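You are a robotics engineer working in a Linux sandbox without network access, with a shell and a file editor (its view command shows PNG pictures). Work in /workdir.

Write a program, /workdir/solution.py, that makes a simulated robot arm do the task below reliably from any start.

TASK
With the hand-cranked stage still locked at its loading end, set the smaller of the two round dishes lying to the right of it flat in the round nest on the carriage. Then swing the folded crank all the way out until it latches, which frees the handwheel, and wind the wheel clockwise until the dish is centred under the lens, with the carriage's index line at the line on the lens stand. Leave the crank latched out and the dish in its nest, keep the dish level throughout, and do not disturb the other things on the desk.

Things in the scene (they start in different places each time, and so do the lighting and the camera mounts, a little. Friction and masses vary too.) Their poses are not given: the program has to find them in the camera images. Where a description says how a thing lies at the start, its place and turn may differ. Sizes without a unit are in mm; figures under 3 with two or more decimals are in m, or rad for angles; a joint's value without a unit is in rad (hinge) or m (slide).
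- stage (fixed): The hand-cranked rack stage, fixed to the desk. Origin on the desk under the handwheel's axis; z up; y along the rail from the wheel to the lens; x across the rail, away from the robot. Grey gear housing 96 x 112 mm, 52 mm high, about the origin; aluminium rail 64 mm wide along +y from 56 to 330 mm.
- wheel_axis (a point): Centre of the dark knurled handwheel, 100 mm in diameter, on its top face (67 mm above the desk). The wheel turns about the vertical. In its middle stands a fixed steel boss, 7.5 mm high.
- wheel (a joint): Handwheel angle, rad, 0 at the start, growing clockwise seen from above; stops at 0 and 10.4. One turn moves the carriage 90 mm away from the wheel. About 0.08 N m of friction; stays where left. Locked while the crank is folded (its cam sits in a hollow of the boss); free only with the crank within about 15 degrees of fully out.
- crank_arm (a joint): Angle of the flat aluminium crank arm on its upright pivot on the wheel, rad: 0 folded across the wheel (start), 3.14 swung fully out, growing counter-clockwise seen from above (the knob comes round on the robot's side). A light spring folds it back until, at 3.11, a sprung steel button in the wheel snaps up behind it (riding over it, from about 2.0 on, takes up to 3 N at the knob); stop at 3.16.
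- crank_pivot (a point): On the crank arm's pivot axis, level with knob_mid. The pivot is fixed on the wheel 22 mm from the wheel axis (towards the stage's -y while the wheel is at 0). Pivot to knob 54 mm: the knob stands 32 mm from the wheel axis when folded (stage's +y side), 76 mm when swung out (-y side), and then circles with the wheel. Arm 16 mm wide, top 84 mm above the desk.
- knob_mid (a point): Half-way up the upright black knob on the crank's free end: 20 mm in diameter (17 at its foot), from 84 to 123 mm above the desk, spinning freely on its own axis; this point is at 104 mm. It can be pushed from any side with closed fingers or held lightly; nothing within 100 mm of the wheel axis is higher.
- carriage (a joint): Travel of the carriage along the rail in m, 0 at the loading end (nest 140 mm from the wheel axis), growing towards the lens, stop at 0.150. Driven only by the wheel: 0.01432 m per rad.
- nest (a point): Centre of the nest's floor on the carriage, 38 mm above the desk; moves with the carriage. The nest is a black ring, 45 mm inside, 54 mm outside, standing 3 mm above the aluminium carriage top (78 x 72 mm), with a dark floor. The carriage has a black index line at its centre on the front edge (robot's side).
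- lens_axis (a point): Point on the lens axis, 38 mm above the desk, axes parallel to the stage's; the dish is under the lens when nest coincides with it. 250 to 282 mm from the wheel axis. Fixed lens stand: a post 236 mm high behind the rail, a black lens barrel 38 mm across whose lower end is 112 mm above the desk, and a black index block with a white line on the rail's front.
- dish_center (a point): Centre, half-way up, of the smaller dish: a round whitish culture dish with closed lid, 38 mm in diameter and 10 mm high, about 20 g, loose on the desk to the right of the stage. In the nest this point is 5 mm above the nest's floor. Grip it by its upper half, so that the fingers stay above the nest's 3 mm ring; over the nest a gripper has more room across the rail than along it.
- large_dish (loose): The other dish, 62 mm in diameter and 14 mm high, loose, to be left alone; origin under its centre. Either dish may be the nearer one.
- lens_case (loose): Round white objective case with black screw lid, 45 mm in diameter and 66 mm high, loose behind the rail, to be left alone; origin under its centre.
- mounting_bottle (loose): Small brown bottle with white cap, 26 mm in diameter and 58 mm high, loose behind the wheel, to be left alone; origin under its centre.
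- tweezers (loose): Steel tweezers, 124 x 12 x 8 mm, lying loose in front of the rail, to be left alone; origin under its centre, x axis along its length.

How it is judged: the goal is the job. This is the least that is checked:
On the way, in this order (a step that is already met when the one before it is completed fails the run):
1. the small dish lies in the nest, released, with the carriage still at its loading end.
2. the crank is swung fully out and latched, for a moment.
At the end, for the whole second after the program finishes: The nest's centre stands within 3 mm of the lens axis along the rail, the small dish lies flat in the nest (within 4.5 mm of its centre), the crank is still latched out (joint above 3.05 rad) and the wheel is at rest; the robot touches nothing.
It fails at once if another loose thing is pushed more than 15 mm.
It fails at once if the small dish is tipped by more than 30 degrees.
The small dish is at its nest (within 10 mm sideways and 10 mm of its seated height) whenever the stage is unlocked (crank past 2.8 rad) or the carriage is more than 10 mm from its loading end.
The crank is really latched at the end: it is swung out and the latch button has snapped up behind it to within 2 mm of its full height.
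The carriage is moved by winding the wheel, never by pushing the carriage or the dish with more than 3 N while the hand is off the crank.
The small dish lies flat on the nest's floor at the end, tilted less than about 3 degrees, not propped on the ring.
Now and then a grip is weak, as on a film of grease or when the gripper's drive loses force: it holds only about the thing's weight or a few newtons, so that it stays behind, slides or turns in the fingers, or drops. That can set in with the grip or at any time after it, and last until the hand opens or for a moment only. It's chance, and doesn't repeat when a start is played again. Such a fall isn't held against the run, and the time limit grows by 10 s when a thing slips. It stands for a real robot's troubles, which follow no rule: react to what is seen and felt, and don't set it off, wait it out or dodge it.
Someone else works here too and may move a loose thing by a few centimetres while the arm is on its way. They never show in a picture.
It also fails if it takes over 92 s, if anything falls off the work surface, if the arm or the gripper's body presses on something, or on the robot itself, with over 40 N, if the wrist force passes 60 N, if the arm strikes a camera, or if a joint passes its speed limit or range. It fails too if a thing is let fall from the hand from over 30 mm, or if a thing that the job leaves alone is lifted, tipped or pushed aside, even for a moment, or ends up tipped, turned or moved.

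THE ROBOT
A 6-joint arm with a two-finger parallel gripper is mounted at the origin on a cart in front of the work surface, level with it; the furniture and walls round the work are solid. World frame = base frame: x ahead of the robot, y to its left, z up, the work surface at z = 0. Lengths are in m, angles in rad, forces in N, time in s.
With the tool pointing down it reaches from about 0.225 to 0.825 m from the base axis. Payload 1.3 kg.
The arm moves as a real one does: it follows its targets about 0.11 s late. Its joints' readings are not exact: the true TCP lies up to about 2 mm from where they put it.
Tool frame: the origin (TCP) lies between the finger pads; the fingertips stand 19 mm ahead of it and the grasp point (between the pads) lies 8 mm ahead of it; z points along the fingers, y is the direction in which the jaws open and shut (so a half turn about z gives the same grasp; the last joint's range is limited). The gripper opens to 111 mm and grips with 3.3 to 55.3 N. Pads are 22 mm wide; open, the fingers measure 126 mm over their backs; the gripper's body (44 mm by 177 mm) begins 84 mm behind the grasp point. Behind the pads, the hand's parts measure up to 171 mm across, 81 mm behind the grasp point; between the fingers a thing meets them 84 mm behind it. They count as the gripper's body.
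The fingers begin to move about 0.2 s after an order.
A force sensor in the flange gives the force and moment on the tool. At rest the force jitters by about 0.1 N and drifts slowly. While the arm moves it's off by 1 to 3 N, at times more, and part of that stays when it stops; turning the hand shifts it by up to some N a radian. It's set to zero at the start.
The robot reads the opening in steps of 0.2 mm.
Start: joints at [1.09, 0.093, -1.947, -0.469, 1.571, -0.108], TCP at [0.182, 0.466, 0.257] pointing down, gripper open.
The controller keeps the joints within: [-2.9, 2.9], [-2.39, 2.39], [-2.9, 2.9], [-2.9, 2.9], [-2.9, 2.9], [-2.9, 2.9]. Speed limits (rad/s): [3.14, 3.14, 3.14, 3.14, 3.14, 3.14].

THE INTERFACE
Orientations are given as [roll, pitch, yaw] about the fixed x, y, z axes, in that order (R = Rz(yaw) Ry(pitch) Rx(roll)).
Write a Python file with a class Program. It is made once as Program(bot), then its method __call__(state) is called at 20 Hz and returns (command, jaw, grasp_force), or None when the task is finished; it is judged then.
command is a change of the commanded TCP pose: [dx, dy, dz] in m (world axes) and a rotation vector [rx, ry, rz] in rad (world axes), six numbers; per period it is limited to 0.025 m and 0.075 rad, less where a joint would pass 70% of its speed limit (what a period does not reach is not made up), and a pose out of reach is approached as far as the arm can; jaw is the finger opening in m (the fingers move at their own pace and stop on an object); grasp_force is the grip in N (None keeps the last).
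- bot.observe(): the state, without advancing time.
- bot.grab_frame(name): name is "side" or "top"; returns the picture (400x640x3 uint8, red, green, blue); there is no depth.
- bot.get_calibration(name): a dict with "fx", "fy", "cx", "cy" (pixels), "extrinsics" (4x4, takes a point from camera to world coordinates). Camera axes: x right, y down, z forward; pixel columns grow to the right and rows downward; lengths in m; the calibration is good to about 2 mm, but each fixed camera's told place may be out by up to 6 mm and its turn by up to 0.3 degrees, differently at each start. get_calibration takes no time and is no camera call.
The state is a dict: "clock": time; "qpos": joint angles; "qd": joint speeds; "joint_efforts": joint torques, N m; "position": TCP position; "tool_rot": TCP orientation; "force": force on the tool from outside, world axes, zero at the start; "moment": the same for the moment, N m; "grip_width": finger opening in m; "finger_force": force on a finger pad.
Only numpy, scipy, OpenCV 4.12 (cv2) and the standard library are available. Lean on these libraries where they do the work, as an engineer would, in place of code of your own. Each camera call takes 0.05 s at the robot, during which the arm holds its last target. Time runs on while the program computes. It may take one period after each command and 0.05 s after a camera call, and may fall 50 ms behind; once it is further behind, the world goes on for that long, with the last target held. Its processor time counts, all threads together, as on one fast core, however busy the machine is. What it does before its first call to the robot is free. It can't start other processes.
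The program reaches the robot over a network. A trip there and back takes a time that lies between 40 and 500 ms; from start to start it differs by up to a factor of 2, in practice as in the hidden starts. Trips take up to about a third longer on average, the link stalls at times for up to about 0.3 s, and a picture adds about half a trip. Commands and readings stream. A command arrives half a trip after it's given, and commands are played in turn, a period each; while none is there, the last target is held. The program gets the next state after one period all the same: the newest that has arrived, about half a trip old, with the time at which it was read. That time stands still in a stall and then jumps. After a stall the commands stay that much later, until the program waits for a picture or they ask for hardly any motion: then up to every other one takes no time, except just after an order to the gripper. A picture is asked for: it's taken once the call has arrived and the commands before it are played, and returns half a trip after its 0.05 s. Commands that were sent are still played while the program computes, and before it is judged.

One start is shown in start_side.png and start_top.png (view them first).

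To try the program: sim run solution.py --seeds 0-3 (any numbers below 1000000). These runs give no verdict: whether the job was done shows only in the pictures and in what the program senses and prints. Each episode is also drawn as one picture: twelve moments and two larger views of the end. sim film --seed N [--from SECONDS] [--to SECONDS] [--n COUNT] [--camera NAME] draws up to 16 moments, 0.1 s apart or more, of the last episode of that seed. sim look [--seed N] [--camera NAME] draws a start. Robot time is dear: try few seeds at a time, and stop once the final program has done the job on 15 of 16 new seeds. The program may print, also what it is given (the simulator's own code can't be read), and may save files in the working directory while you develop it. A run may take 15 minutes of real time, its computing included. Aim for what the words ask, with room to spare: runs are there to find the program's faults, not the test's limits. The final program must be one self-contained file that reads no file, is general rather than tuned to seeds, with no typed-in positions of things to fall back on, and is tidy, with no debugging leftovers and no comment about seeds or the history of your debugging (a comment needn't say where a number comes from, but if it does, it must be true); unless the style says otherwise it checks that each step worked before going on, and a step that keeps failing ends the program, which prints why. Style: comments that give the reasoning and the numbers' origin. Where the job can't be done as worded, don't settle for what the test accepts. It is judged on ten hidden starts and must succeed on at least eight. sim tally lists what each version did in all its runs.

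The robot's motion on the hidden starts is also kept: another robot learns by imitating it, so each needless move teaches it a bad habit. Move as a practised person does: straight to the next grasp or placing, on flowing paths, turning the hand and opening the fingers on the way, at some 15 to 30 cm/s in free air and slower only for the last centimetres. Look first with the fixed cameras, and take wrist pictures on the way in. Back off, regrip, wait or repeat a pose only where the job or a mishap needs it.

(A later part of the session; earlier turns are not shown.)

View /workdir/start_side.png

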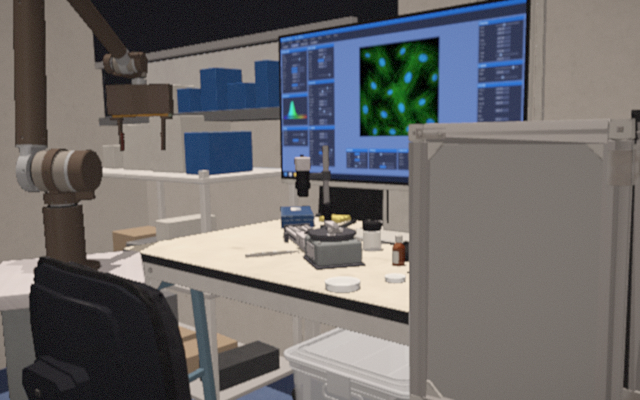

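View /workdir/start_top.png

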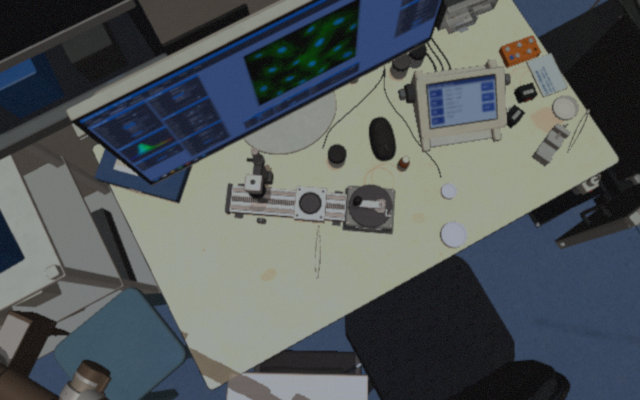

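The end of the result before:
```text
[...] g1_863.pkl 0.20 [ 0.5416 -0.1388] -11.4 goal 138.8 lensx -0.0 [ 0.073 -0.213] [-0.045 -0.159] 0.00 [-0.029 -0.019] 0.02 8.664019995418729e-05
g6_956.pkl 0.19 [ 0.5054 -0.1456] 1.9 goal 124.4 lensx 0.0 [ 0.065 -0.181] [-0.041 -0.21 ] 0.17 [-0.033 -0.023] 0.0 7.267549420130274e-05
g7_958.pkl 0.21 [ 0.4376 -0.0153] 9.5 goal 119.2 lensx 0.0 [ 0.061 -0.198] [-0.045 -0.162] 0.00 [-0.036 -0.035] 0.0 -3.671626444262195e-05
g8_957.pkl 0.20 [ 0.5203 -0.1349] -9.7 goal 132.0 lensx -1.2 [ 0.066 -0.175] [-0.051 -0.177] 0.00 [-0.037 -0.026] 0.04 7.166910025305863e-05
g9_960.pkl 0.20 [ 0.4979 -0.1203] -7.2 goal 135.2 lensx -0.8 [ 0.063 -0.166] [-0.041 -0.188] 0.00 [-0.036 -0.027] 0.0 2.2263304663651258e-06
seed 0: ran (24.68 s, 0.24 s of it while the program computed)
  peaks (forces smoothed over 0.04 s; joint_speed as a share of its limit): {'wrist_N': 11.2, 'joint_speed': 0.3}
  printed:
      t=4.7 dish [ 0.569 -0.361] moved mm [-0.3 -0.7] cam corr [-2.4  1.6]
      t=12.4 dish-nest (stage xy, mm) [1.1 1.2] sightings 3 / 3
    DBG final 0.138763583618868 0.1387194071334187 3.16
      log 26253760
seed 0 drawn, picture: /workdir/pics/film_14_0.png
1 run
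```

View /workdir/pics/film_14_0.png

```bash
cd /workdir; cat > dev/show.py <<'E'
import sys,pickle,numpy as np
sys.path.insert(0,'/workdir')
from solution import *
np.set_printoptions(linewidth=200,suppress=True,formatter={'float':lambda x:'%6.1f'%x})
log,pics,cal,I=pickle.load(open('/workdir/dev/r_%s.pkl'%sys.argv[1],'rb'))
t0,t1=map(float,sys.argv[2:4]);k=int(sys.argv[4]) if len(sys.argv)>4 else 1
loc=lambda p:np.r_[turned(p[:2]-I['wheel'],-I['yaw']),p[2]]*1e3
for st,tg,w,dt,jaw in log[::k]:
    if t0<=st['clock']<=t1:
        p=loc(st['position']);F=np.r_[turned(st['force'][:2],-I['yaw']),st['force'][2]];ex=''
        if 'swing' in w or 'wind' in w:
            r=p[:2]-((0,-22) if 'swing' in w else 0);n=r/np.linalg.norm(r);ex='r %.1f a %.3f Fr %.1f Ft %.1f'%(np.linalg.norm(r),(bearing(r)-np.pi/2+.5)%(2*np.pi)-.5,F[:2]@n,F[:2]@[-n[1],n[0]])
        print('%.2f'%st['clock'],loc(tg),p,F,'%.1f %.1f'%(st['grip_width']*1e3,st['finger_force']),w[-22:],'CPU %.2f'%dt if dt>.02 else '',ex)
E
python3 dev/show.py 26253760 4.2 7.2; echo;  python3 dev/show.py 26253760 9 13
```

```bash
cd /workdir; sleep 1; python3 dev/show.py 26253760 13 16.5; python3 dev/show.py 26253760 16.5 25 2
```

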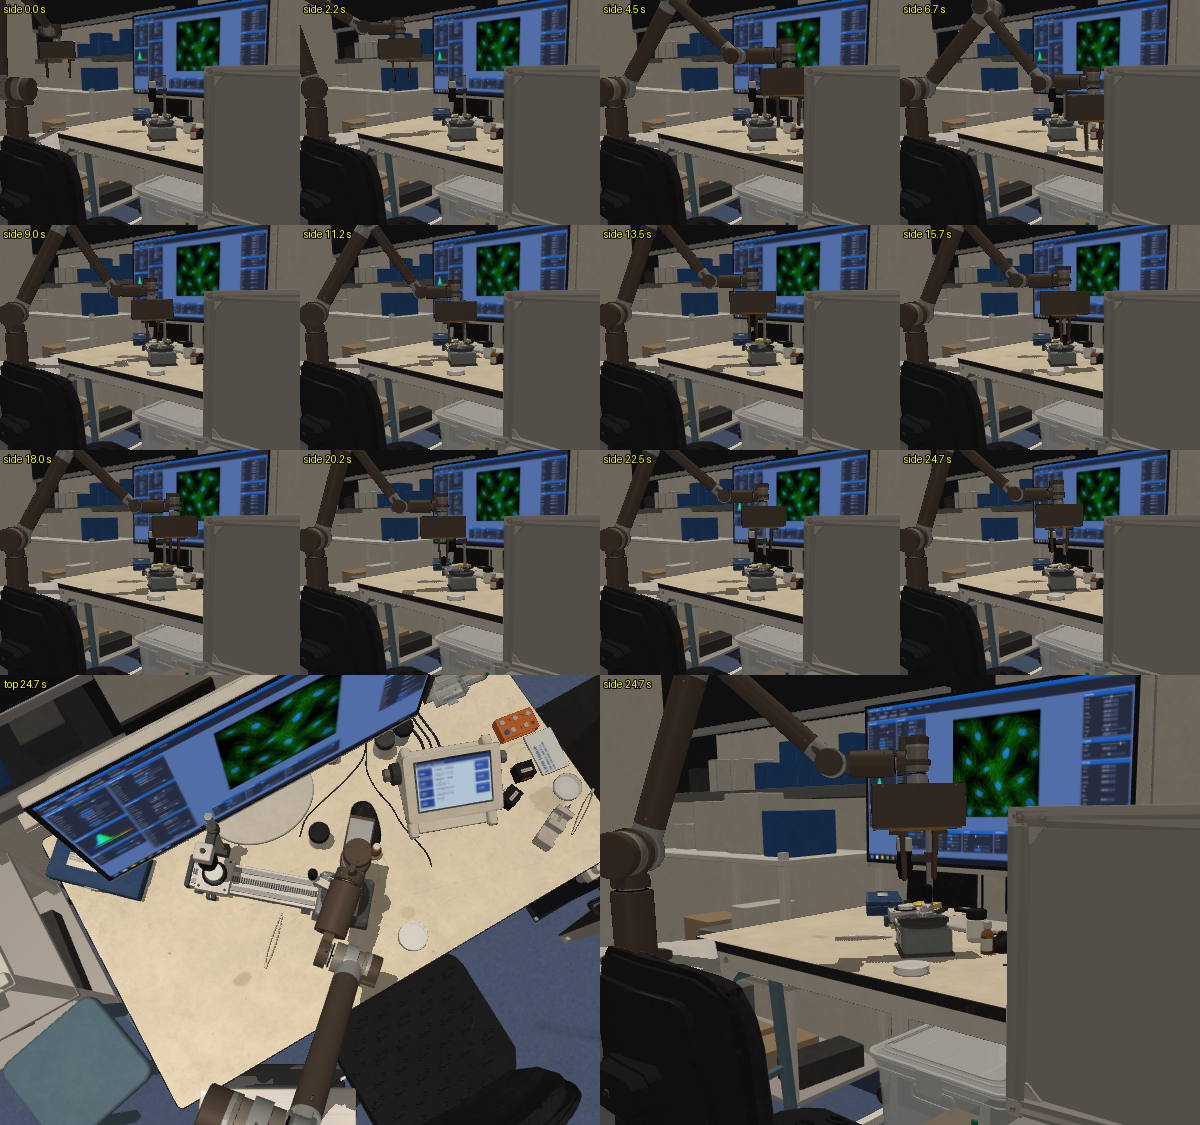

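```text
4.20 [  51.4 -237.9  110.0] [  48.2 -241.0  111.4] [  -1.3    0.0   -0.2] 58.0 0.0 dish_again/look/settle  
4.26 [  51.4 -237.9  110.0] [  49.1 -240.8  111.2] [  -1.0   -0.3   -0.3] 58.0 0.0 dish_again/look/settle  
4.30 [  51.4 -237.9  110.0] [  49.4 -240.9  111.1] [  -1.3   -0.1   -0.4] 58.0 0.0 dish_again/look/settle  
4.35 [  51.4 -237.9  110.0] [  49.6 -240.9  110.9] [  -1.5   -0.2   -0.7] 58.0 0.0 dish_again/look/settle  
4.39 [  51.4 -237.9  110.0] [  49.8 -240.9  110.8] [  -1.7   -0.2   -0.7] 58.0 0.0 dish_again/look/settle  
4.45 [  51.4 -237.9  110.0] [  50.1 -240.6  110.7] [  -1.5    0.0   -0.8] 58.0 0.0 dish_again/look/settle  
4.50 [  51.4 -237.9  110.0] [  50.4 -240.1  110.6] [  -1.4   -0.1   -0.5] 58.0 0.0 dish_again/look/settle  
4.55 [  51.5 -237.8  109.8] [  50.7 -239.6  110.5] [  -1.4    0.2   -0.4] 58.0 0.0 transfer_dish/move CPU 0.04 
4.74 [  52.1 -237.2  109.1] [  51.4 -238.5  110.5] [  -1.7   -0.3   -0.4] 58.0 0.0 transfer_dish/move  
4.79 [  53.3 -235.8  107.2] [  51.5 -238.4  110.4] [  -1.7   -0.3   -0.5] 58.0 0.0 transfer_dish/move  
4.84 [  55.4 -233.6  104.1] [  51.6 -238.2  110.4] [  -1.8   -0.1   -0.3] 58.0 0.0 transfer_dish/move  
4.88 [  58.1 -230.5   99.6] [  51.8 -238.1  110.2] [  -1.7   -0.4   -0.2] 58.0 0.0 transfer_dish/move  
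4.94 [  61.6 -226.7   93.6] [  52.1 -237.6  109.1] [  -1.5   -0.1    0.2] 58.0 0.0 transfer_dish/move  
4.99 [  65.5 -222.4   86.1] [  52.9 -236.8  107.1] [  -1.3   -0.5    0.1] 58.0 0.0 transfer_dish/move  
5.04 [  69.3 -218.2   77.4] [  55.0 -234.7  104.1] [  -1.8   -1.1   -0.1] 58.0 0.0 transfer_dish/move  
5.09 [  72.1 -215.1   68.7] [  58.1 -231.6   99.8] [  -2.2   -0.5   -0.6] 58.0 0.0 transfer_dish/move  
5.14 [  73.6 -213.5   60.7] [  61.7 -227.8   94.1] [  -2.8   -1.3   -1.5] 58.0 0.0 transfer_dish/move  
5.19 [  73.8 -213.3   53.2] [  65.5 -223.3   86.7] [  -1.5   -1.6   -0.1] 58.0 0.0 transfer_dish/move  
5.25 [  73.8 -213.3   46.2] [  69.5 -217.9   76.6] [  -1.1   -1.9    0.2] 58.0 0.0 transfer_dish/move  
5.29 [  73.8 -213.3   40.4] [  71.9 -214.0   69.3] [  -0.8   -0.6   -0.8] 58.0 0.0 transfer_dish/move  
5.34 [  73.8 -213.3   36.2] [  74.6 -209.4   61.1] [  -1.6   -0.1   -0.4] 58.0 0.0 transfer_dish/move  
5.39 [  73.8 -213.3   33.5] [  77.8 -204.8   54.4] [  -1.9    0.8   -1.2] 58.0 0.0 transfer_dish/move  
5.44 [  73.8 -213.3   31.3] [  78.8 -205.2   48.4] [  -1.6    0.0   -0.1] 58.0 0.0 transfer_dish/move  
5.49 [  73.8 -213.3   29.3] [  78.7 -207.7   43.3] [  -1.2   -0.5   -0.2] 58.0 0.0 transfer_dish/move  
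5.55 [  73.8 -213.3   27.3] [  77.5 -211.4   38.9] [  -1.5    0.3    0.4] 58.0 0.0 transfer_dish/move  
5.59 [  73.8 -213.3   25.5] [  76.4 -213.8   36.3] [  -2.2    0.1   -0.2] 58.0 0.0 transfer_dish/move  
5.63 [  73.8 -213.3   24.4] [  75.3 -215.8   34.1] [  -2.2   -0.2   -0.5] 58.0 0.0 transfer_dish/move  
5.69 [  73.8 -213.3   24.0] [  75.0 -215.7   31.4] [  -1.3   -0.4    0.0] 58.0 0.0 transfer_dish/move  
5.74 [  73.8 -213.3   24.0] [  75.2 -214.4   29.3] [  -1.0   -0.3    0.3] 58.0 0.0 transfer_dish/move  
5.78 [  73.8 -213.3   24.0] [  75.4 -213.0   27.6] [  -1.2   -0.6   -0.2] 58.0 0.0 transfer_dish/hold  
5.84 [  73.8 -213.3   24.0] [  75.6 -211.4   25.8] [  -1.0   -0.2   -0.8] 58.0 0.0 transfer_dish/hold  
5.89 [  73.8 -213.3   24.0] [  75.6 -211.1   25.2] [  -1.4   -0.4   -0.3] 58.0 0.0 transfer_dish/close_on  
5.94 [  73.8 -213.3   24.0] [  75.6 -211.1   25.1] [  -1.2   -0.1   -0.4] 58.0 0.0 transfer_dish/close_on  
5.99 [  73.8 -213.3   24.0] [  75.5 -211.3   25.1] [  -1.2    0.2   -0.3] 58.0 0.0 transfer_dish/close_on  
6.04 [  73.8 -213.3   24.0] [  75.3 -211.6   25.0] [  -1.2   -0.1   -0.2] 58.0 0.0 transfer_dish/close_on  
6.09 [  73.8 -213.3   24.0] [  75.0 -212.1   24.9] [  -1.2    0.1   -0.6] 58.0 0.0 transfer_dish/close_on  
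6.13 [  73.8 -213.3   24.0] [  74.8 -212.5   24.9] [  -1.6   -0.1   -0.6] 58.0 0.0 transfer_dish/close_on  
6.19 [  73.8 -213.3   24.0] [  74.6 -212.8   24.8] [  -1.3   -0.1   -0.6] 55.3 0.0 transfer_dish/close_on  
6.24 [  73.8 -213.3   24.0] [  74.4 -213.1   24.7] [  -1.5    0.1   -0.6] 49.3 0.0 transfer_dish/close_on  
6.29 [  73.8 -213.3   24.0] [  74.3 -213.3   24.7] [  -1.4   -0.3   -0.5] 42.0 0.0 transfer_dish/close_on  
6.33 [  73.8 -213.3   24.0] [  74.2 -213.4   24.6] [  -1.2    0.1   -0.3] 37.2 15.1 transfer_dish/close_on  
6.39 [  73.8 -213.3   24.2] [  74.2 -213.5   24.7] [  -1.2    0.0   -0.3] 37.0 15.0 transfer_dish/move  
6.44 [  73.8 -213.3   25.3] [  74.2 -213.5   24.7] [  -1.4    0.3   -0.4] 37.0 15.0 transfer_dish/move  
6.49 [  73.7 -213.2   27.9] [  74.2 -213.5   24.6] [  -1.2    0.3   -0.4] 37.0 15.0 transfer_dish/move  
6.54 [  73.3 -212.9   32.3] [  74.2 -213.5   24.6] [  -1.3    0.3   -0.3] 37.0 15.0 transfer_dish/move  
6.59 [  72.1 -212.1   38.2] [  74.1 -213.5   24.6] [  -1.2    0.3   -0.5] 37.0 15.0 transfer_dish/move  
6.64 [  69.7 -210.4   45.2] [  74.1 -213.6   24.6] [  -1.0    0.1    0.1] 37.0 15.0 transfer_dish/move  
6.68 [  65.8 -207.6   52.1] [  73.6 -213.4   24.7] [   0.2   -0.2    0.1] 37.0 15.0 transfer_dish/move  
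6.74 [  60.4 -203.8   58.5] [  70.9 -212.4   25.9] [  -1.6   -0.2   -1.9] 37.0 15.0 transfer_dish/move  
6.79 [  53.4 -199.0   64.1] [  69.1 -211.6   30.9] [  -1.4   -0.6   -2.3] 37.0 15.0 transfer_dish/move  
6.83 [  45.4 -193.4   68.6] [  68.1 -211.1   36.3] [  -0.2   -0.3   -1.3] 37.0 15.0 transfer_dish/move  
6.89 [  36.9 -187.4   72.1] [  64.6 -209.4   47.8] [  -0.5   -0.8    1.0] 37.0 15.0 transfer_dish/move  
6.93 [  28.1 -181.2   74.6] [  60.3 -207.4   53.7] [  -0.7   -0.3    0.3] 37.0 15.0 transfer_dish/move  
6.99 [  19.2 -175.0   76.4] [  51.8 -203.2   60.2] [  -0.4   -0.5    0.0] 37.0 15.0 transfer_dish/move  
7.04 [  10.3 -168.7   77.7] [  43.3 -198.9   64.5] [  -1.1   -0.8    0.0] 37.0 15.0 transfer_dish/move  
7.09 [   1.3 -162.4   78.5] [  34.3 -194.8   68.2] [  -1.8   -0.0    0.0] 37.0 15.0 transfer_dish/move  
7.14 [  -7.7 -156.1   78.9] [  25.6 -189.2   71.2] [  -1.5    0.2    0.8] 37.0 15.0 transfer_dish/move  
7.19 [ -16.7 -149.8   79.0] [  17.5 -181.8   73.4] [  -1.3    0.1    0.3] 37.0 15.0 transfer_dish/move  

9.03 [   2.1  140.4   79.0] [ -15.6  133.2   81.1] [  -1.1   -0.5    0.6] 37.0 15.0 transfer_dish/move  
9.07 [   2.3  140.5   79.0] [ -10.6  135.4   81.1] [  -1.2   -0.4   -0.3] 37.0 15.0 transfer_dish/move  
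9.14 [   2.3  140.5   79.0] [  -5.0  137.7   81.0] [  -1.0    0.2   -0.2] 37.0 15.0 nsfer_dish/look/settle  
9.19 [   2.3  140.5   79.0] [  -2.1  138.8   80.9] [  -1.0   -0.5   -0.5] 37.0 15.0 nsfer_dish/look/settle  
9.24 [   2.3  140.5   79.0] [  -0.4  139.3   80.6] [  -1.5   -0.0   -0.7] 37.0 15.0 nsfer_dish/look/settle  
9.29 [   2.3  140.5   79.0] [   0.5  139.6   80.4] [  -1.2   -0.1   -0.7] 37.0 15.0 nsfer_dish/look/settle  
9.34 [   2.3  140.5   78.8] [   1.0  139.7   80.1] [  -1.3    0.1   -0.6] 37.0 15.0 transfer_dish/move CPU 0.02 
9.59 [   2.0  140.5   77.7] [   2.1  140.0   79.5] [  -1.4   -0.2   -0.6] 37.0 15.0 transfer_dish/move  
9.64 [   1.5  140.4   75.6] [   2.2  140.0   79.5] [  -1.3   -0.4   -0.6] 37.0 15.0 transfer_dish/move  
9.69 [   1.0  140.3   72.7] [   2.3  140.0   79.4] [  -1.4   -0.1   -0.6] 37.0 15.0 transfer_dish/move  
9.74 [   0.7  140.3   69.9] [   2.2  140.0   79.0] [  -1.8   -0.3   -0.4] 37.0 15.0 transfer_dish/move  
9.79 [   0.5  140.2   67.9] [   2.2  140.0   77.9] [  -2.0   -0.2   -0.4] 37.0 15.0 transfer_dish/move  
9.84 [   0.5  140.2   66.9] [   3.0  140.2   76.7] [  -1.5   -0.1   -0.1] 37.0 15.0 transfer_dish/move  
9.89 [   0.4  140.2   66.4] [   4.1  140.3   75.4] [  -1.6   -0.4   -0.0] 37.0 15.0 transfer_dish/move  
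9.94 [   0.4  140.2   65.9] [   3.9  140.2   73.1] [  -1.5    0.1   -0.5] 37.0 15.0 transfer_dish/move  
9.98 [   0.4  140.2   65.4] [   3.0  140.2   70.8] [  -2.1    0.1   -1.2] 37.0 15.0 transfer_dish/move  
10.04 [   0.4  140.2   64.9] [   2.1  140.0   68.6] [  -1.9    0.2   -1.0] 37.0 15.0 transfer_dish/move  
10.09 [   0.4  140.2   64.4] [   1.9  140.0   67.8] [  -1.4    0.1   -0.4] 37.0 15.0 transfer_dish/move  
10.14 [   0.3  140.2   63.9] [   1.8  140.1   67.2] [  -1.4    0.4   -0.5] 37.0 15.0 transfer_dish/move  
10.19 [   0.3  140.2   63.4] [   1.5  140.0   66.5] [  -1.3    0.4   -0.3] 37.0 15.0 transfer_dish/move  
10.24 [   0.3  140.2   62.9] [   1.2  140.0   65.8] [  -1.6    0.1   -0.3] 37.0 15.0 transfer_dish/move  
10.29 [   0.3  140.2   62.5] [   1.1  140.1   65.3] [  -1.2   -0.4   -0.5] 37.0 15.0 transfer_dish/move  
10.34 [   0.3  140.2   62.2] [   0.9  140.0   64.7] [  -1.3   -0.3   -0.6] 37.0 15.0 transfer_dish/move  
10.39 [   0.3  140.2   62.2] [   0.8  140.0   64.2] [  -1.4    0.0   -0.8] 37.0 15.0 transfer_dish/move  
10.44 [   0.3  140.2   62.2] [   0.7  140.0   63.6] [  -1.5    0.3   -0.4] 37.0 15.0 transfer_dish/open_to  
10.48 [   0.3  140.2   62.2] [   0.6  140.0   63.2] [  -1.2    0.1   -0.5] 37.0 15.0 transfer_dish/open_to  
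10.54 [   0.3  140.2   62.2] [   0.5  140.0   62.9] [  -1.3    0.0   -0.5] 37.0 15.0 transfer_dish/open_to  
10.59 [   0.3  140.2   62.2] [   0.5  140.0   62.8] [  -1.3    0.2   -0.4] 37.0 15.0 transfer_dish/open_to  
10.64 [   0.3  140.2   62.2] [   0.6  140.0   62.8] [  -1.5   -0.2   -0.5] 37.0 15.0 transfer_dish/open_to  
10.69 [   0.3  140.2   62.2] [   0.6  140.0   62.7] [  -1.4    0.1   -0.3] 37.0 15.0 transfer_dish/open_to  
10.74 [   0.3  140.2   62.2] [   0.6  140.0   62.8] [  -1.3   -0.1   -0.2] 39.6 0.0 transfer_dish/open_to  
10.78 [   0.3  140.2   62.4] [   0.7  140.0   62.8] [  -1.5   -0.0   -0.1] 43.4 0.0 move  
10.83 [   0.3  140.2   63.5] [   0.6  140.0   62.8] [  -1.5   -0.1   -0.1] 48.1 0.0 move  
10.88 [   0.3  140.1   66.1] [   0.6  140.0   62.8] [  -1.5    0.1    0.1] 49.3 0.0 move  
10.94 [   0.3  139.5   70.4] [   0.7  140.0   62.9] [  -1.3   -0.0   -0.1] 49.9 0.0 move  
10.99 [   0.3  138.0   76.4] [   0.6  140.0   62.8] [  -1.6    0.2   -0.4] 49.9 0.0 move  
11.03 [   0.3  135.0   83.2] [   0.5  140.0   62.7] [  -1.2   -0.1    0.1] 49.9 0.0 move  
11.09 [   0.3  130.1   90.0] [  -1.5  139.7   62.3] [  -1.3   -0.7   -1.4] 49.9 0.0 move  
11.14 [   0.3  123.4   96.3] [  -3.0  139.5   64.7] [  -2.2   -0.3   -1.6] 50.1 0.0 move  
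11.18 [   0.3  114.8  101.7] [  -3.4  139.4   68.3] [  -2.3    0.5   -1.4] 50.1 0.0 move  
11.24 [   0.3  104.9  106.1] [  -3.9  136.5   77.0] [  -1.8    1.0   -0.9] 50.1 0.0 move  
11.29 [   0.3   94.4  109.4] [  -3.7  131.9   83.8] [  -2.1   -0.0   -0.5] 50.1 0.0 move  
11.34 [   0.3   83.7  111.9] [  -3.4  125.7   90.3] [  -1.9    0.9   -0.6] 50.1 0.0 move  
11.39 [   0.3   72.8  113.6] [  -3.1  117.6   96.0] [  -1.6    0.4   -0.6] 50.1 0.0 move  
11.44 [   0.3   62.4  114.8] [  -2.4  107.8  101.2] [  -1.4   -0.7   -1.4] 50.1 0.0 move  
11.49 [   0.3   53.1  115.4] [  -1.9   97.4  105.2] [  -1.8    0.6   -1.8] 50.1 0.0 move  
11.55 [   0.3   45.5  115.8] [  -1.2   85.0  108.7] [  -1.7    0.1   -0.6] 50.1 0.0 move  
11.59 [   0.3   39.7  115.9] [  -0.7   76.0  110.6] [  -2.0    0.3    0.1] 50.1 0.0 move  
11.64 [   0.3   35.6  116.0] [  -0.2   65.4  112.3] [  -1.3   -0.7    1.2] 50.1 0.0 move  
11.69 [   0.3   33.2  116.0] [   0.2   55.0  113.4] [  -1.5   -1.0    0.6] 50.1 0.0 move  
11.73 [   0.3   32.3  116.0] [   0.4   46.6  113.9] [  -0.2   -0.7   -0.0] 50.1 0.0 move  
11.79 [   0.3   32.2  116.0] [   0.2   33.9  114.5] [  -1.7   -3.4   -0.4] 50.1 0.0 move  
11.84 [   0.3   32.2  116.0] [   0.3   32.7  114.8] [  -1.4   -0.6   -0.6] 50.1 0.0 look/settle  
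11.89 [   0.3   32.2  116.0] [   0.3   32.1  115.2] [  -1.0   -0.2   -0.8] 50.1 0.0 look/settle  
11.94 [   0.3   32.2  116.0] [   0.5   31.5  115.5] [  -0.8    0.3   -0.5] 50.1 0.0 look/settle  
11.99 [   0.3   32.2  116.0] [   0.4   30.6  115.8] [  -1.2   -0.0   -0.6] 50.1 0.0 look/settle  
12.04 [   0.3   32.2  116.0] [   0.3   29.6  116.0] [  -1.5   -0.2   -0.8] 50.1 0.0 look/settle  
12.10 [   0.3   32.2  116.0] [   0.4   30.5  116.2] [  -1.3   -0.1   -0.7] 50.1 0.0 look/settle  
12.14 [   0.3   32.2  116.0] [   0.5   31.2  116.3] [  -1.3   -0.0   -0.6] 50.1 0.0 look/settle  
12.19 [   0.3   32.2  116.0] [   0.5   31.8  116.3] [  -1.3   -0.1   -0.7] 50.1 0.0 look/settle  
12.23 [   0.3   32.2  116.0] [   0.6   31.9  116.4] [  -1.4    0.1   -0.5] 50.1 0.0 close_on CPU 0.03 
12.42 [   0.3   32.2  116.0] [   0.6   31.9  116.5] [  -1.7    0.0   -0.7] 50.1 0.0 close_on  
12.47 [   0.3   32.2  116.0] [   0.6   31.9  116.5] [  -1.6    0.3   -0.4] 50.1 0.0 close_on  
12.51 [   0.3   32.2  116.0] [   0.5   31.9  116.5] [  -1.5    0.3   -0.6] 50.1 0.0 close_on  
12.57 [   0.3   32.2  116.0] [   0.4   31.9  116.5] [  -1.4    0.1   -0.3] 50.1 0.0 close_on  
12.62 [   0.3   32.2  116.0] [   0.5   31.9  116.5] [  -1.3    0.1   -0.4] 50.1 0.0 close_on  
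12.68 [   0.3   32.2  116.0] [   0.5   31.9  116.5] [  -1.4    0.1   -0.6] 46.5 0.0 close_on  
12.72 [   0.3   32.2  116.0] [   0.5   31.9  116.5] [  -1.4    0.2   -0.4] 40.2 0.0 close_on  
12.78 [   0.3   32.2  116.0] [   0.5   31.9  116.5] [  -1.5    0.1   -0.5] 32.7 0.0 close_on  
12.82 [   0.3   32.2  116.0] [   0.5   31.9  116.4] [  -1.3    0.2   -0.5] 25.0 0.0 close_on  
12.88 [   0.3   32.2  116.0] [   0.1   31.8  116.4] [  -3.4    0.1    2.5] 19.6 12.0 close_on  
12.93 [  -0.0   32.1  116.0] [   0.1   31.8  116.4] [  -2.3   -0.1    0.7] 19.6 12.0 swing_out/guide_knob  r 53.8 a -0.003 Fr -0.1 Ft 2.3
12.97 [  -1.1   32.1  116.0] [   0.1   31.8  116.4] [  -2.2   -0.1    0.6] 19.6 12.0 swing_out/guide_knob  r 53.8 a -0.002 Fr -0.1 Ft 2.2
```

```text
13.03 [  -3.8   31.9  116.0] [   0.2   31.8  116.4] [  -2.2   -0.4    0.0] 19.6 12.0 swing_out/guide_knob  r 53.8 a -0.003 Fr -0.4 Ft 2.2
13.07 [  -8.0   31.5  116.0] [   0.1   31.8  116.4] [  -2.1   -0.1   -0.2] 19.6 12.0 swing_out/guide_knob  r 53.8 a -0.003 Fr -0.1 Ft 2.1
13.12 [ -13.1   30.4  116.0] [   0.1   31.8  116.5] [  -0.8   -0.3   -1.3] 19.6 12.0 swing_out/guide_knob  r 53.8 a -0.001 Fr -0.3 Ft 0.8
13.17 [ -18.4   28.8  116.0] [  -1.0   31.8  116.5] [  -0.9   -0.2   -0.6] 19.6 12.0 swing_out/guide_knob  r 53.8 a 0.019 Fr -0.1 Ft 0.9
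13.22 [ -23.5   26.6  116.0] [  -4.0   31.7  116.5] [  -0.7   -0.6   -1.2] 19.6 12.0 swing_out/guide_knob  r 53.8 a 0.075 Fr -0.5 Ft 0.7
13.28 [ -28.3   24.0  116.0] [  -8.0   31.4  116.5] [  -1.0   -0.1   -2.1] 19.6 12.0 swing_out/guide_knob  r 54.0 a 0.149 Fr 0.0 Ft 1.0
13.32 [ -32.8   20.9  116.0] [ -12.9   30.5  116.5] [  -0.5   -0.8   -1.6] 19.6 12.0 swing_out/guide_knob  r 54.1 a 0.241 Fr -0.7 Ft 0.7
13.36 [ -37.0   17.3  116.0] [ -16.3   29.7  116.4] [  -0.2   -0.8   -2.0] 19.6 12.0 swing_out/guide_knob  r 54.2 a 0.305 Fr -0.7 Ft 0.4
13.43 [ -40.8   13.3  116.0] [ -23.0   27.1  116.4] [  -0.8    0.5   -1.3] 19.6 12.0 swing_out/guide_knob  r 54.2 a 0.437 Fr 0.8 Ft 0.6
13.47 [ -44.2    9.0  116.0] [ -27.8   24.7  116.5] [  -1.3   -0.1   -1.7] 19.6 12.0 swing_out/guide_knob  r 54.3 a 0.536 Fr 0.6 Ft 1.2
13.53 [ -47.1    4.3  116.0] [ -32.3   21.8  116.4] [  -1.3    0.4   -2.1] 19.6 12.0 swing_out/guide_knob  r 54.4 a 0.635 Fr 1.1 Ft 0.8
13.57 [ -49.6   -0.6  116.0] [ -36.5   18.5  116.4] [  -0.9   -0.3   -2.3] 19.6 12.0 swing_out/guide_knob  r 54.5 a 0.733 Fr 0.4 Ft 0.9
13.62 [ -51.5   -5.8  116.0] [ -39.9   15.2  116.4] [  -1.0   -0.2   -2.9] 19.6 12.0 swing_out/guide_knob  r 54.5 a 0.821 Fr 0.6 Ft 0.9
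13.68 [ -52.9  -11.1  116.0] [ -43.1   11.5  116.4] [  -0.6    0.3   -2.0] 19.6 12.0 swing_out/guide_knob  r 54.6 a 0.910 Fr 0.7 Ft 0.1
13.72 [ -53.7  -16.5  116.0] [ -45.9    7.6  116.4] [  -1.3    0.3   -2.5] 19.6 12.0 swing_out/guide_knob  r 54.6 a 0.998 Fr 1.3 Ft 0.5
13.78 [ -54.0  -22.0  116.0] [ -48.4    3.5  116.4] [  -1.6    0.5   -0.8] 19.6 12.0 swing_out/guide_knob  r 54.7 a 1.086 Fr 1.7 Ft 0.3
13.82 [ -53.7  -27.5  116.0] [ -50.5   -1.1  116.4] [  -3.0    0.3   -1.3] 19.6 12.0 swing_out/guide_knob  r 54.7 a 1.179 Fr 2.9 Ft 0.9
13.87 [ -52.9  -32.9  116.0] [ -51.8   -4.4  116.4] [  -3.4    0.7   -0.5] 19.6 12.0 swing_out/guide_knob  r 54.7 a 1.243 Fr 3.5 Ft 0.4
13.93 [ -51.5  -38.3  116.0] [ -53.0   -8.8  116.3] [  -5.0    2.7    1.3] 19.6 12.0 swing_out/guide_knob  r 54.6 a 1.328 Fr 5.5 Ft -1.4
13.97 [ -49.5  -43.4  116.0] [ -54.0  -16.8  116.3] [  -7.1    0.8    3.5] 19.6 12.0 swing_out/guide_knob  r 54.2 a 1.474 Fr 7.1 Ft -0.2
14.03 [ -47.1  -48.3  116.0] [ -54.3  -24.0  116.4] [  -2.2   -0.5   -2.1] 19.6 12.0 swing_out/guide_knob  r 54.3 a 1.608 Fr 2.2 Ft 0.4
14.07 [ -44.2  -53.0  116.0] [ -54.1  -29.0  116.6] [   3.8    1.2   -7.0] 19.6 12.0 swing_out/guide_knob  r 54.6 a 1.699 Fr -3.9 Ft -0.7
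14.12 [ -40.8  -57.3  116.0] [ -53.5  -32.6  116.6] [   1.8    1.3   -7.3] 19.6 12.0 swing_out/guide_knob  r 54.6 a 1.767 Fr -2.0 Ft -0.9
14.18 [ -37.0  -61.3  116.0] [ -51.9  -38.7  116.6] [  -0.1    2.1   -6.5] 19.6 12.0 swing_out/guide_knob  r 54.5 a 1.882 Fr -0.6 Ft -2.0
14.22 [ -32.8  -64.9  116.0] [ -49.5  -44.8  116.6] [  -0.1    1.6   -6.7] 19.6 12.0 swing_out/guide_knob  r 54.4 a 2.003 Fr -0.6 Ft -1.5
14.28 [ -28.3  -68.0  116.0] [ -46.9  -49.4  116.6] [  -3.0    1.7   -4.6] 19.6 12.0 swing_out/guide_knob  r 54.3 a 2.099 Fr 1.8 Ft -2.9
14.33 [ -23.5  -70.6  116.0] [ -42.6  -55.6  116.6] [  -1.3    0.9   -5.7] 19.6 12.0 swing_out/guide_knob  r 54.2 a 2.239 Fr 0.5 Ft -1.5
14.37 [ -18.4  -72.7  116.0] [ -39.6  -59.0  116.7] [  -1.2    0.9   -5.7] 19.6 12.0 swing_out/guide_knob  r 54.2 a 2.322 Fr 0.3 Ft -1.5
14.43 [ -13.3  -74.3  116.0] [ -34.5  -63.7  116.7] [  -1.9    1.0   -5.6] 19.6 12.0 swing_out/guide_knob  r 54.1 a 2.450 Fr 0.4 Ft -2.2
14.47 [  -9.0  -75.2  116.0] [ -29.7  -67.2  116.7] [  -1.4    1.2   -4.9] 19.6 12.0 swing_out/guide_knob  r 54.1 a 2.560 Fr -0.3 Ft -1.8
14.53 [  -6.1  -75.6  116.0] [ -24.9  -70.0  116.7] [  -1.6    1.6   -4.4] 19.6 12.0 swing_out/guide_knob  r 54.1 a 2.663 Fr -0.7 Ft -2.1
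14.57 [  -4.5  -75.8  116.0] [ -19.9  -72.3  116.7] [  -1.6    1.1   -4.2] 19.6 12.0 swing_out/guide_knob  r 54.0 a 2.765 Fr -0.5 Ft -1.9
14.63 [  -3.4  -75.9  116.0] [ -14.2  -74.1  116.7] [  -1.5    1.1   -4.7] 19.6 12.0 swing_out/guide_knob  r 54.0 a 2.875 Fr -0.7 Ft -1.7
14.68 [  -2.4  -75.9  116.0] [ -10.8  -74.9  116.7] [  -1.5    2.0   -4.5] 19.6 12.0 swing_out/guide_knob  r 54.0 a 2.941 Fr -1.6 Ft -1.9
14.72 [  -1.4  -76.0  116.0] [  -7.6  -75.5  116.7] [  -1.7    1.8   -3.9] 19.6 12.0 swing_out/guide_knob  r 54.1 a 3.001 Fr -1.6 Ft -1.9
14.78 [  -0.4  -76.0  116.0] [  -5.1  -75.8  116.7] [  -1.8    3.0   -3.4] 19.6 12.0 swing_out/guide_knob  r 54.1 a 3.046 Fr -2.8 Ft -2.0
14.82 [   0.6  -76.0  116.0] [  -4.2  -76.0  116.6] [  -2.1    3.2   -3.3] 19.6 12.0 swing_out/guide_knob  r 54.1 a 3.064 Fr -3.1 Ft -2.3
14.88 [   1.5  -76.0  116.0] [  -2.8  -76.1  116.6] [  -2.1    3.3   -3.4] 19.6 12.0 swing_out/guide_knob  r 54.2 a 3.090 Fr -3.2 Ft -2.3
14.92 [   2.2  -75.9  116.0] [  -1.9  -76.2  116.5] [  -1.8    3.5   -3.5] 19.6 12.0 swing_out/guide_knob  r 54.2 a 3.107 Fr -3.4 Ft -1.9
14.97 [   2.5  -75.9  116.0] [  -0.7  -76.2  116.5] [  -2.4    4.2   -3.1] 19.6 12.0 swing_out/guide_knob  r 54.2 a 3.129 Fr -4.2 Ft -2.5
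15.03 [   2.6  -75.9  116.0] [   0.3  -76.2  116.5] [  -2.4    4.0   -3.2] 19.6 12.0 swing_out/guide_knob  r 54.2 a 3.147 Fr -4.0 Ft -2.4
15.07 [   2.6  -75.9  116.0] [   1.0  -76.2  116.4] [  -4.1    4.4   -1.7] 19.6 12.0 swing_out/hold  r 54.2 a 3.160 Fr -4.5 Ft -4.0
15.12 [   2.6  -75.9  116.0] [   1.2  -76.3  116.4] [  -6.5    4.8    0.1] 19.6 12.0 swing_out/hold  r 54.3 a 3.164 Fr -4.9 Ft -6.3
15.17 [   2.6  -75.9  116.0] [   1.3  -76.3  116.3] [  -7.5    4.8    0.9] 19.6 12.0 swing_out/hold  r 54.3 a 3.165 Fr -5.0 Ft -7.4
15.22 [   2.6  -75.9  116.0] [   1.3  -76.3  116.3] [  -7.8    4.8    1.5] 19.6 12.0 swing_out/hold  r 54.3 a 3.166 Fr -5.0 Ft -7.7
15.28 [   2.6  -75.9  116.0] [   1.3  -76.3  116.3] [  -7.6    4.6    1.2] 19.6 12.0 swing_out/hold  r 54.3 a 3.166 Fr -4.8 Ft -7.5
15.32 [   2.6  -75.9  116.0] [   1.3  -76.3  116.3] [  -7.7    4.7    1.2] 19.6 12.0 swing_out/hold  r 54.3 a 3.166 Fr -4.9 Ft -7.6
15.37 [   2.6  -75.9  116.0] [   1.3  -76.3  116.3] [  -7.9    4.8    1.1] 19.6 12.0 swing_out/hold  r 54.3 a 3.166 Fr -5.0 Ft -7.8
15.43 [   2.6  -75.9  116.0] [   1.3  -76.3  116.3] [  -7.6    4.6    1.3] 19.6 12.0 swing_out/hold  r 54.3 a 3.166 Fr -4.8 Ft -7.5
15.47 [   2.6  -75.9  116.0] [   1.3  -76.3  116.3] [  -7.7    4.6    1.1] 19.6 12.0 swing_out/hold  r 54.3 a 3.166 Fr -4.8 Ft -7.6
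15.53 [   2.6  -75.9  116.0] [   1.3  -76.2  116.3] [  -7.8    4.6    1.1] 19.6 12.0 swing_out/hold  r 54.3 a 3.166 Fr -4.8 Ft -7.7
15.57 [   1.5  -75.9  116.0] [   1.3  -76.3  116.3] [  -7.7    4.7    1.2] 19.6 12.0 wind/guide_knob  r 76.3 a 3.159 Fr -4.8 Ft -7.6
15.62 [  -0.3  -75.9  116.0] [   1.3  -76.3  116.3] [  -7.7    4.8    1.1] 19.6 12.0 wind/guide_knob  r 76.3 a 3.159 Fr -5.0 Ft -7.6
15.68 [  -3.5  -75.7  116.0] [   1.3  -76.3  116.2] [  -7.6    4.6    1.3] 19.6 12.0 wind/guide_knob  r 76.3 a 3.159 Fr -4.7 Ft -7.5
15.72 [  -8.2  -75.3  116.0] [   1.3  -76.3  116.3] [  -7.6    4.7    1.2] 19.6 12.0 wind/guide_knob  r 76.3 a 3.159 Fr -4.8 Ft -7.6
15.78 [ -14.5  -74.3  116.0] [   1.3  -76.3  116.3] [  -7.8    4.6    1.0] 19.6 12.0 wind/guide_knob  r 76.3 a 3.159 Fr -4.8 Ft -7.7
15.82 [ -21.6  -72.5  116.0] [   1.2  -76.3  116.3] [  -6.3    4.3    1.7] 19.6 12.0 wind/guide_knob  r 76.3 a 3.158 Fr -4.4 Ft -6.3
15.88 [ -28.9  -69.9  116.0] [   0.6  -76.1  116.5] [  -0.6    3.2   -0.8] 19.6 12.0 wind/guide_knob  r 76.1 a 3.149 Fr -3.2 Ft -0.6
15.93 [ -35.8  -66.6  116.0] [  -3.2  -76.0  116.4] [   0.3    2.3   -2.0] 19.6 12.0 wind/guide_knob  r 76.0 a 3.099 Fr -2.3 Ft 0.2
15.97 [ -42.3  -62.7  116.0] [  -8.7  -75.5  116.4] [   0.3    1.7   -0.9] 19.6 12.0 wind/guide_knob  r 76.0 a 3.027 Fr -1.7 Ft 0.1
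16.02 [ -48.4  -58.1  116.0] [ -15.3  -74.4  116.5] [   0.9   -0.1   -1.5] 19.6 12.0 wind/guide_knob  r 76.0 a 2.938 Fr -0.1 Ft 0.9
16.07 [ -54.0  -53.0  116.0] [ -22.3  -72.6  116.5] [   1.0    0.4   -1.8] 19.6 12.0 wind/guide_knob  r 76.0 a 2.844 Fr -0.7 Ft 0.8
16.12 [ -59.1  -47.4  116.0] [ -29.3  -70.2  116.5] [   0.9    0.8   -2.7] 19.6 12.0 wind/guide_knob  r 76.1 a 2.747 Fr -1.1 Ft 0.5
16.18 [ -63.5  -41.3  116.0] [ -35.9  -67.2  116.5] [   0.6    0.9   -2.2] 19.6 12.0 wind/guide_knob  r 76.1 a 2.651 Fr -1.1 Ft 0.1
16.22 [ -67.3  -34.9  116.0] [ -41.2  -64.1  116.5] [   0.7    0.5   -2.6] 19.6 12.0 wind/guide_knob  r 76.2 a 2.570 Fr -0.8 Ft 0.3
16.27 [ -70.5  -28.0  116.0] [ -48.0  -59.1  116.5] [   1.1   -0.4   -3.3] 19.6 12.0 wind/guide_knob  r 76.2 a 2.460 Fr -0.4 Ft 1.1
16.32 [ -72.9  -20.9  116.0] [ -53.4  -54.4  116.5] [   0.5   -0.4   -2.8] 19.6 12.0 wind/guide_knob  r 76.2 a 2.366 Fr -0.1 Ft 0.7
16.38 [ -74.6  -13.6  116.0] [ -58.2  -49.2  116.5] [  -0.2   -1.6   -3.3] 19.6 12.0 wind/guide_knob  r 76.2 a 2.273 Fr 1.2 Ft 1.1
16.40 [ -75.6   -6.2  116.0] [ -60.3  -46.6  116.5] [  -0.8   -1.6   -2.6] 19.6 12.0 wind/guide_knob  r 76.2 a 2.228 Fr 1.6 Ft 0.7
16.40 [ -75.9    1.3  116.0] [ -60.3  -46.6  116.5] [  -0.8   -1.6   -2.6] 19.6 12.0 wind/guide_knob  r 76.2 a 2.228 Fr 1.6 Ft 0.7
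16.52 [ -75.4    8.8  116.0] [ -69.5  -31.8  116.4] [   0.8   -0.9   -3.5] 19.6 12.0 wind/guide_knob  r 76.4 a 2.000 Fr -0.4 Ft 1.2
16.62 [ -72.2   23.4  116.0] [ -73.9  -19.1  116.4] [  -1.1   -1.1   -3.1] 19.6 12.0 wind/guide_knob  r 76.3 a 1.824 Fr 1.3 Ft 0.8
16.73 [ -66.3   37.1  116.0] [ -76.1   -4.0  116.3] [  -7.1   -1.0    1.7] 19.6 12.0 wind/guide_knob  r 76.2 a 1.624 Fr 7.1 Ft 0.7
16.82 [ -57.7   49.4  116.0] [ -75.1   13.4  116.3] [  -4.7   -0.2    1.0] 19.6 12.0 wind/guide_knob  r 76.3 a 1.395 Fr 4.6 Ft 1.0
16.93 [ -46.9   59.8  116.0] [ -71.5   27.0  116.6] [   1.5   -3.5   -8.5] 19.6 12.0 wind/guide_knob  r 76.4 a 1.210 Fr -2.6 Ft 2.7
17.02 [ -34.3   67.8  116.0] [ -63.9   41.7  116.6] [  -1.7   -1.7   -5.2] 19.6 12.0 wind/guide_knob  r 76.3 a 0.992 Fr 0.5 Ft 2.4
17.12 [ -20.3   73.2  116.0] [ -53.2   54.4  116.6] [  -2.4   -0.8   -4.1] 19.6 12.0 wind/guide_knob  r 76.1 a 0.775 Fr 1.1 Ft 2.3
17.21 [  -5.6   75.8  116.0] [ -43.3   62.5  116.6] [  -2.5   -1.4   -4.9] 19.6 12.0 wind/guide_knob  r 76.0 a 0.606 Fr 0.3 Ft 2.8
17.32 [   9.4   75.4  116.0] [ -27.8   70.6  116.6] [  -3.7   -0.8   -4.2] 19.6 12.0 wind/guide_knob  r 75.9 a 0.374 Fr 0.6 Ft 3.7
17.42 [  24.0   72.1  116.0] [ -14.5   74.3  116.6] [  -3.3   -0.7   -5.1] 19.6 12.0 wind/guide_knob  r 75.8 a 0.193 Fr -0.1 Ft 3.4
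17.52 [  37.7   66.0  116.0] [   1.6   75.6  116.6] [  -3.4    0.5   -4.7] 19.6 12.0 wind/guide_knob  r 75.7 a -0.021 Fr 0.4 Ft 3.4
17.62 [  49.9   57.3  116.0] [  16.1   74.0  116.6] [  -3.7   -1.3   -4.0] 19.6 12.0 wind/guide_knob  r 75.7 a -0.215 Fr -2.0 Ft 3.3
17.73 [  60.2   46.5  116.0] [  30.0   69.5  116.6] [  -4.7   -2.4   -3.1] 19.6 12.0 wind/guide_knob  r 75.7 a -0.408 Fr -4.1 Ft 3.4
17.82 [  68.1   33.8  116.0] [  42.7   62.5  116.6] [  -4.0   -1.8   -2.1] 19.6 12.0 wind/guide_knob  r 75.7 a 5.684 Fr -3.7 Ft 2.3
17.93 [  73.4   19.7  116.0] [  53.7   53.3  116.6] [  -4.8   -0.7   -1.5] 19.6 12.0 wind/guide_knob  r 75.7 a 5.493 Fr -3.9 Ft 2.9
18.02 [  75.9    5.0  116.0] [  62.8   42.1  116.6] [  -5.3   -0.5   -2.0] 19.6 12.0 wind/guide_knob  r 75.6 a 5.303 Fr -4.7 Ft 2.5
18.12 [  75.4  -10.0  116.0] [  70.0   28.6  116.6] [  -5.0    0.2   -2.1] 19.6 12.0 wind/guide_knob  r 75.6 a 5.100 Fr -4.5 Ft 2.1
18.22 [  71.9  -24.6  116.0] [  74.1   15.5  116.7] [  -5.2   -0.7   -1.5] 19.6 12.0 wind/guide_knob  r 75.7 a 4.918 Fr -5.3 Ft 0.4
18.32 [  65.7  -38.2  116.0] [  75.6    2.9  116.6] [  -5.0    1.6   -0.0] 19.6 12.0 wind/guide_knob  r 75.7 a 4.751 Fr -4.9 Ft 1.8
18.38 [  56.9  -50.3  116.0] [  75.6   -3.0  116.8] [  -3.0    2.1   -1.3] 19.6 12.0 wind/guide_knob  r 75.6 a 4.673 Fr -3.1 Ft 2.0
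18.52 [  46.0  -60.5  116.0] [  71.2  -27.3  116.1] [ -10.8    3.1    6.5] 19.6 12.0 wind/guide_knob  r 76.3 a 4.346 Fr -11.2 Ft -1.0
18.62 [  33.2  -68.4  116.0] [  68.0  -34.0  116.3] [  -6.8    5.9    4.1] 19.6 12.0 wind/guide_knob  r 76.1 a 4.248 Fr -8.7 Ft 2.3
18.73 [  19.1  -73.5  116.0] [  59.6  -47.1  116.4] [  -4.4    3.9    2.9] 19.6 12.0 wind/guide_knob  r 76.0 a 4.044 Fr -5.9 Ft 0.3
18.82 [   4.3  -75.9  116.0] [  50.1  -57.1  116.5] [  -2.2    4.0    1.3] 19.6 12.0 wind/guide_knob  r 76.0 a 3.863 Fr -4.5 Ft 1.0
18.93 [ -10.6  -75.2  116.0] [  36.4  -66.6  116.5] [  -0.1    1.7    0.2] 19.6 12.0 wind/guide_knob  r 75.9 a 3.642 Fr -1.6 Ft 0.7
19.02 [ -25.2  -71.7  116.0] [  22.2  -72.6  116.5] [  -0.2    0.4   -0.7] 19.6 12.0 wind/guide_knob  r 75.9 a 3.439 Fr -0.4 Ft -0.0
19.12 [ -38.7  -65.3  116.0] [   7.3  -75.6  116.5] [  -0.5   -0.8   -0.6] 19.6 12.0 wind/guide_knob  r 75.9 a 3.238 Fr 0.8 Ft -0.5
19.23 [ -50.8  -56.5  116.0] [  -7.8  -75.6  116.5] [  -0.4   -0.3   -0.9] 19.6 12.0 wind/guide_knob  r 76.0 a 3.039 Fr 0.3 Ft -0.3
19.32 [ -60.9  -45.4  116.0] [ -22.4  -72.7  116.5] [   0.2   -0.7   -2.2] 19.6 12.0 wind/guide_knob  r 76.1 a 2.843 Fr 0.6 Ft 0.4
19.43 [ -68.6  -32.6  116.0] [ -35.9  -67.2  116.5] [   0.5    0.1   -2.8] 19.6 12.0 wind/guide_knob  r 76.2 a 2.651 Fr -0.3 Ft 0.3
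19.52 [ -73.7  -18.5  116.0] [ -47.9  -59.3  116.4] [   0.2   -1.1   -2.7] 19.6 12.0 wind/guide_knob  r 76.3 a 2.462 Fr 0.7 Ft 0.9
19.62 [ -75.9   -3.7  116.0] [ -57.8  -49.9  116.4] [   0.2    0.1   -3.2] 19.6 12.0 wind/guide_knob  r 76.4 a 2.283 Fr -0.2 Ft 0.1
19.73 [ -75.1   11.3  116.0] [ -66.1  -38.3  116.4] [  -0.5   -0.6   -2.8] 19.6 12.0 wind/guide_knob  r 76.3 a 2.096 Fr 0.7 Ft 0.3
19.82 [ -71.5   25.8  116.0] [ -72.0  -25.1  116.4] [  -2.8   -2.9   -1.1] 19.6 12.0 wind/guide_knob  r 76.3 a 1.906 Fr 3.6 Ft 1.8
19.91 [ -65.0   39.3  116.0] [ -75.5  -10.1  116.3] [  -7.5   -3.0    2.4] 19.6 12.0 wind/guide_knob  r 76.2 a 1.704 Fr 7.8 Ft 2.0
20.02 [ -56.0   51.3  116.0] [ -75.5   10.1  116.2] [  -9.5   -1.1    4.1] 19.6 12.0 wind/guide_knob  r 76.2 a 1.437 Fr 9.2 Ft 2.4
20.12 [ -44.9   61.3  116.0] [ -72.3   24.9  116.6] [   1.4   -3.4   -7.9] 19.6 12.0 wind/guide_knob  r 76.4 a 1.239 Fr -2.4 Ft 2.8
20.23 [ -32.0   68.9  116.0] [ -65.7   38.9  116.6] [  -1.8   -2.2   -6.9] 19.6 12.0 wind/guide_knob  r 76.3 a 1.036 Fr 0.4 Ft 2.8
20.32 [ -17.9   73.9  116.0] [ -55.7   52.0  116.6] [  -1.6   -1.0   -5.8] 19.6 12.0 wind/guide_knob  r 76.2 a 0.820 Fr 0.5 Ft 1.9
20.43 [  -3.0   75.9  116.0] [ -44.0   62.0  116.6] [  -2.2   -0.9   -5.1] 19.6 12.0 wind/guide_knob  r 76.0 a 0.617 Fr 0.5 Ft 2.3
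20.52 [  10.9   75.2  116.0] [ -30.9   69.3  116.6] [  -2.4   -1.8   -4.5] 19.6 12.0 wind/guide_knob  r 75.9 a 0.419 Fr -0.6 Ft 3.0
20.62 [  19.1   73.6  116.0] [ -16.6   73.9  116.6] [  -2.5   -1.2   -4.9] 19.6 12.0 wind/guide_knob  r 75.8 a 0.221 Fr -0.7 Ft 2.7
20.72 [  21.3   73.0  116.0] [  -3.2   75.6  116.6] [  -2.8   -1.3   -4.5] 19.6 12.0 wind/guide_knob  r 75.7 a 0.042 Fr -1.2 Ft 2.9
20.82 [  21.4   72.9  116.0] [  10.5   74.9  116.6] [  -2.8   -2.0   -3.9] 19.6 12.0 wind/hold  r 75.6 a -0.139 Fr -2.3 Ft 2.5
20.93 [  21.4   72.9  116.0] [  17.4   73.7  116.6] [  -3.4   -3.2   -4.4] 19.6 12.0 wind/hold  r 75.7 a -0.232 Fr -3.9 Ft 2.6
21.02 [  21.4   72.9  116.0] [  19.9   73.1  116.6] [  -3.6   -2.8   -3.2] 19.6 12.0 wind/hold  r 75.7 a -0.266 Fr -3.7 Ft 2.7
21.12 [  21.4   72.9  116.0] [  20.6   72.9  116.6] [  -3.6   -3.1   -3.0] 19.6 12.0 wind/hold  r 75.7 a -0.276 Fr -4.0 Ft 2.7
21.23 [  21.4   72.9  116.0] [  21.0   72.7  116.6] [  -3.4   -3.1   -2.7] 19.6 12.0 wind/hold  r 75.7 a -0.282 Fr -3.9 Ft 2.4
21.32 [  21.4   72.9  116.0] [  21.3   72.7  116.6] [  -3.6   -3.1   -2.9] 19.6 12.0 open_to  
21.43 [  21.4   72.9  116.0] [  21.4   72.6  116.6] [  -3.5   -2.7   -2.8] 19.6 12.0 open_to  
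21.52 [  21.4   72.9  116.0] [  21.5   72.6  116.6] [  -3.6   -2.9   -2.7] 19.6 12.0 open_to  
21.62 [  21.4   72.9  116.0] [  21.6   72.8  116.6] [  -3.6   -4.4   -2.4] 20.2 0.6 open_to  
21.73 [  21.4   72.9  117.3] [  24.5   79.9  119.7] [  -1.0    0.0    0.9] 31.9 0.0 move  
21.82 [  21.4   72.9  124.3] [  23.9   83.8  119.2] [  -0.8    1.0   -0.5] 46.1 0.0 move  
21.93 [  21.4   72.9  137.6] [  23.2   78.3  118.6] [  -1.4   -0.5    0.4] 49.5 0.0 move  
22.02 [  21.4   72.9  149.5] [  20.8   77.0  118.4] [  -1.8    0.2   -1.6] 49.9 0.0 move  
22.12 [  21.3   72.9  155.3] [  21.3   74.1  130.0] [  -1.3   -0.9   -0.5] 49.9 0.0 move  
22.15 [  19.3   67.9  157.3] [  21.7   73.9  133.8] [  -1.4    0.2   -0.9] 50.1 0.0 move  
22.15 [  14.6   56.4  158.7] [  21.7   73.9  133.8] [  -1.4    0.2   -0.9] 50.1 0.0 move  
22.43 [   7.5   38.7  159.6] [  21.8   73.0  154.1] [  -1.2    0.4   -0.4] 50.1 0.0 move  
22.52 [   0.3   21.0  159.9] [  21.2   72.5  155.8] [  -1.6    0.8   -0.8] 50.1 0.0 move  
22.62 [  -4.5    9.3  160.0] [  20.4   67.1  161.4] [  -1.9   -0.4    0.2] 50.1 0.0 move  
22.73 [  -6.6    4.1  160.0] [  12.9   50.3  160.9] [  -2.1   -0.1    0.2] 50.1 0.0 move  
22.82 [  -6.9    3.3  160.0] [   5.9   32.7  161.1] [  -1.2    0.9   -0.8] 50.1 0.0 move  
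22.93 [  -6.9    3.3  160.0] [  -1.0   11.2  161.5] [  -2.2    0.3    0.4] 50.1 0.0 look/settle  
23.02 [  -6.9    3.3  160.0] [  -5.0    1.0  161.1] [  -1.9   -0.9   -0.5] 50.1 0.0 look/settle  
23.12 [  -6.9    3.3  160.0] [  -6.1    2.9  160.9] [  -1.6   -0.1    0.0] 50.1 0.0 look/settle  
23.22 [  -6.9    3.3  160.0] [  -6.5    2.7  160.7] [  -1.6    0.3   -0.4] 50.1 0.0  CPU 0.03
```

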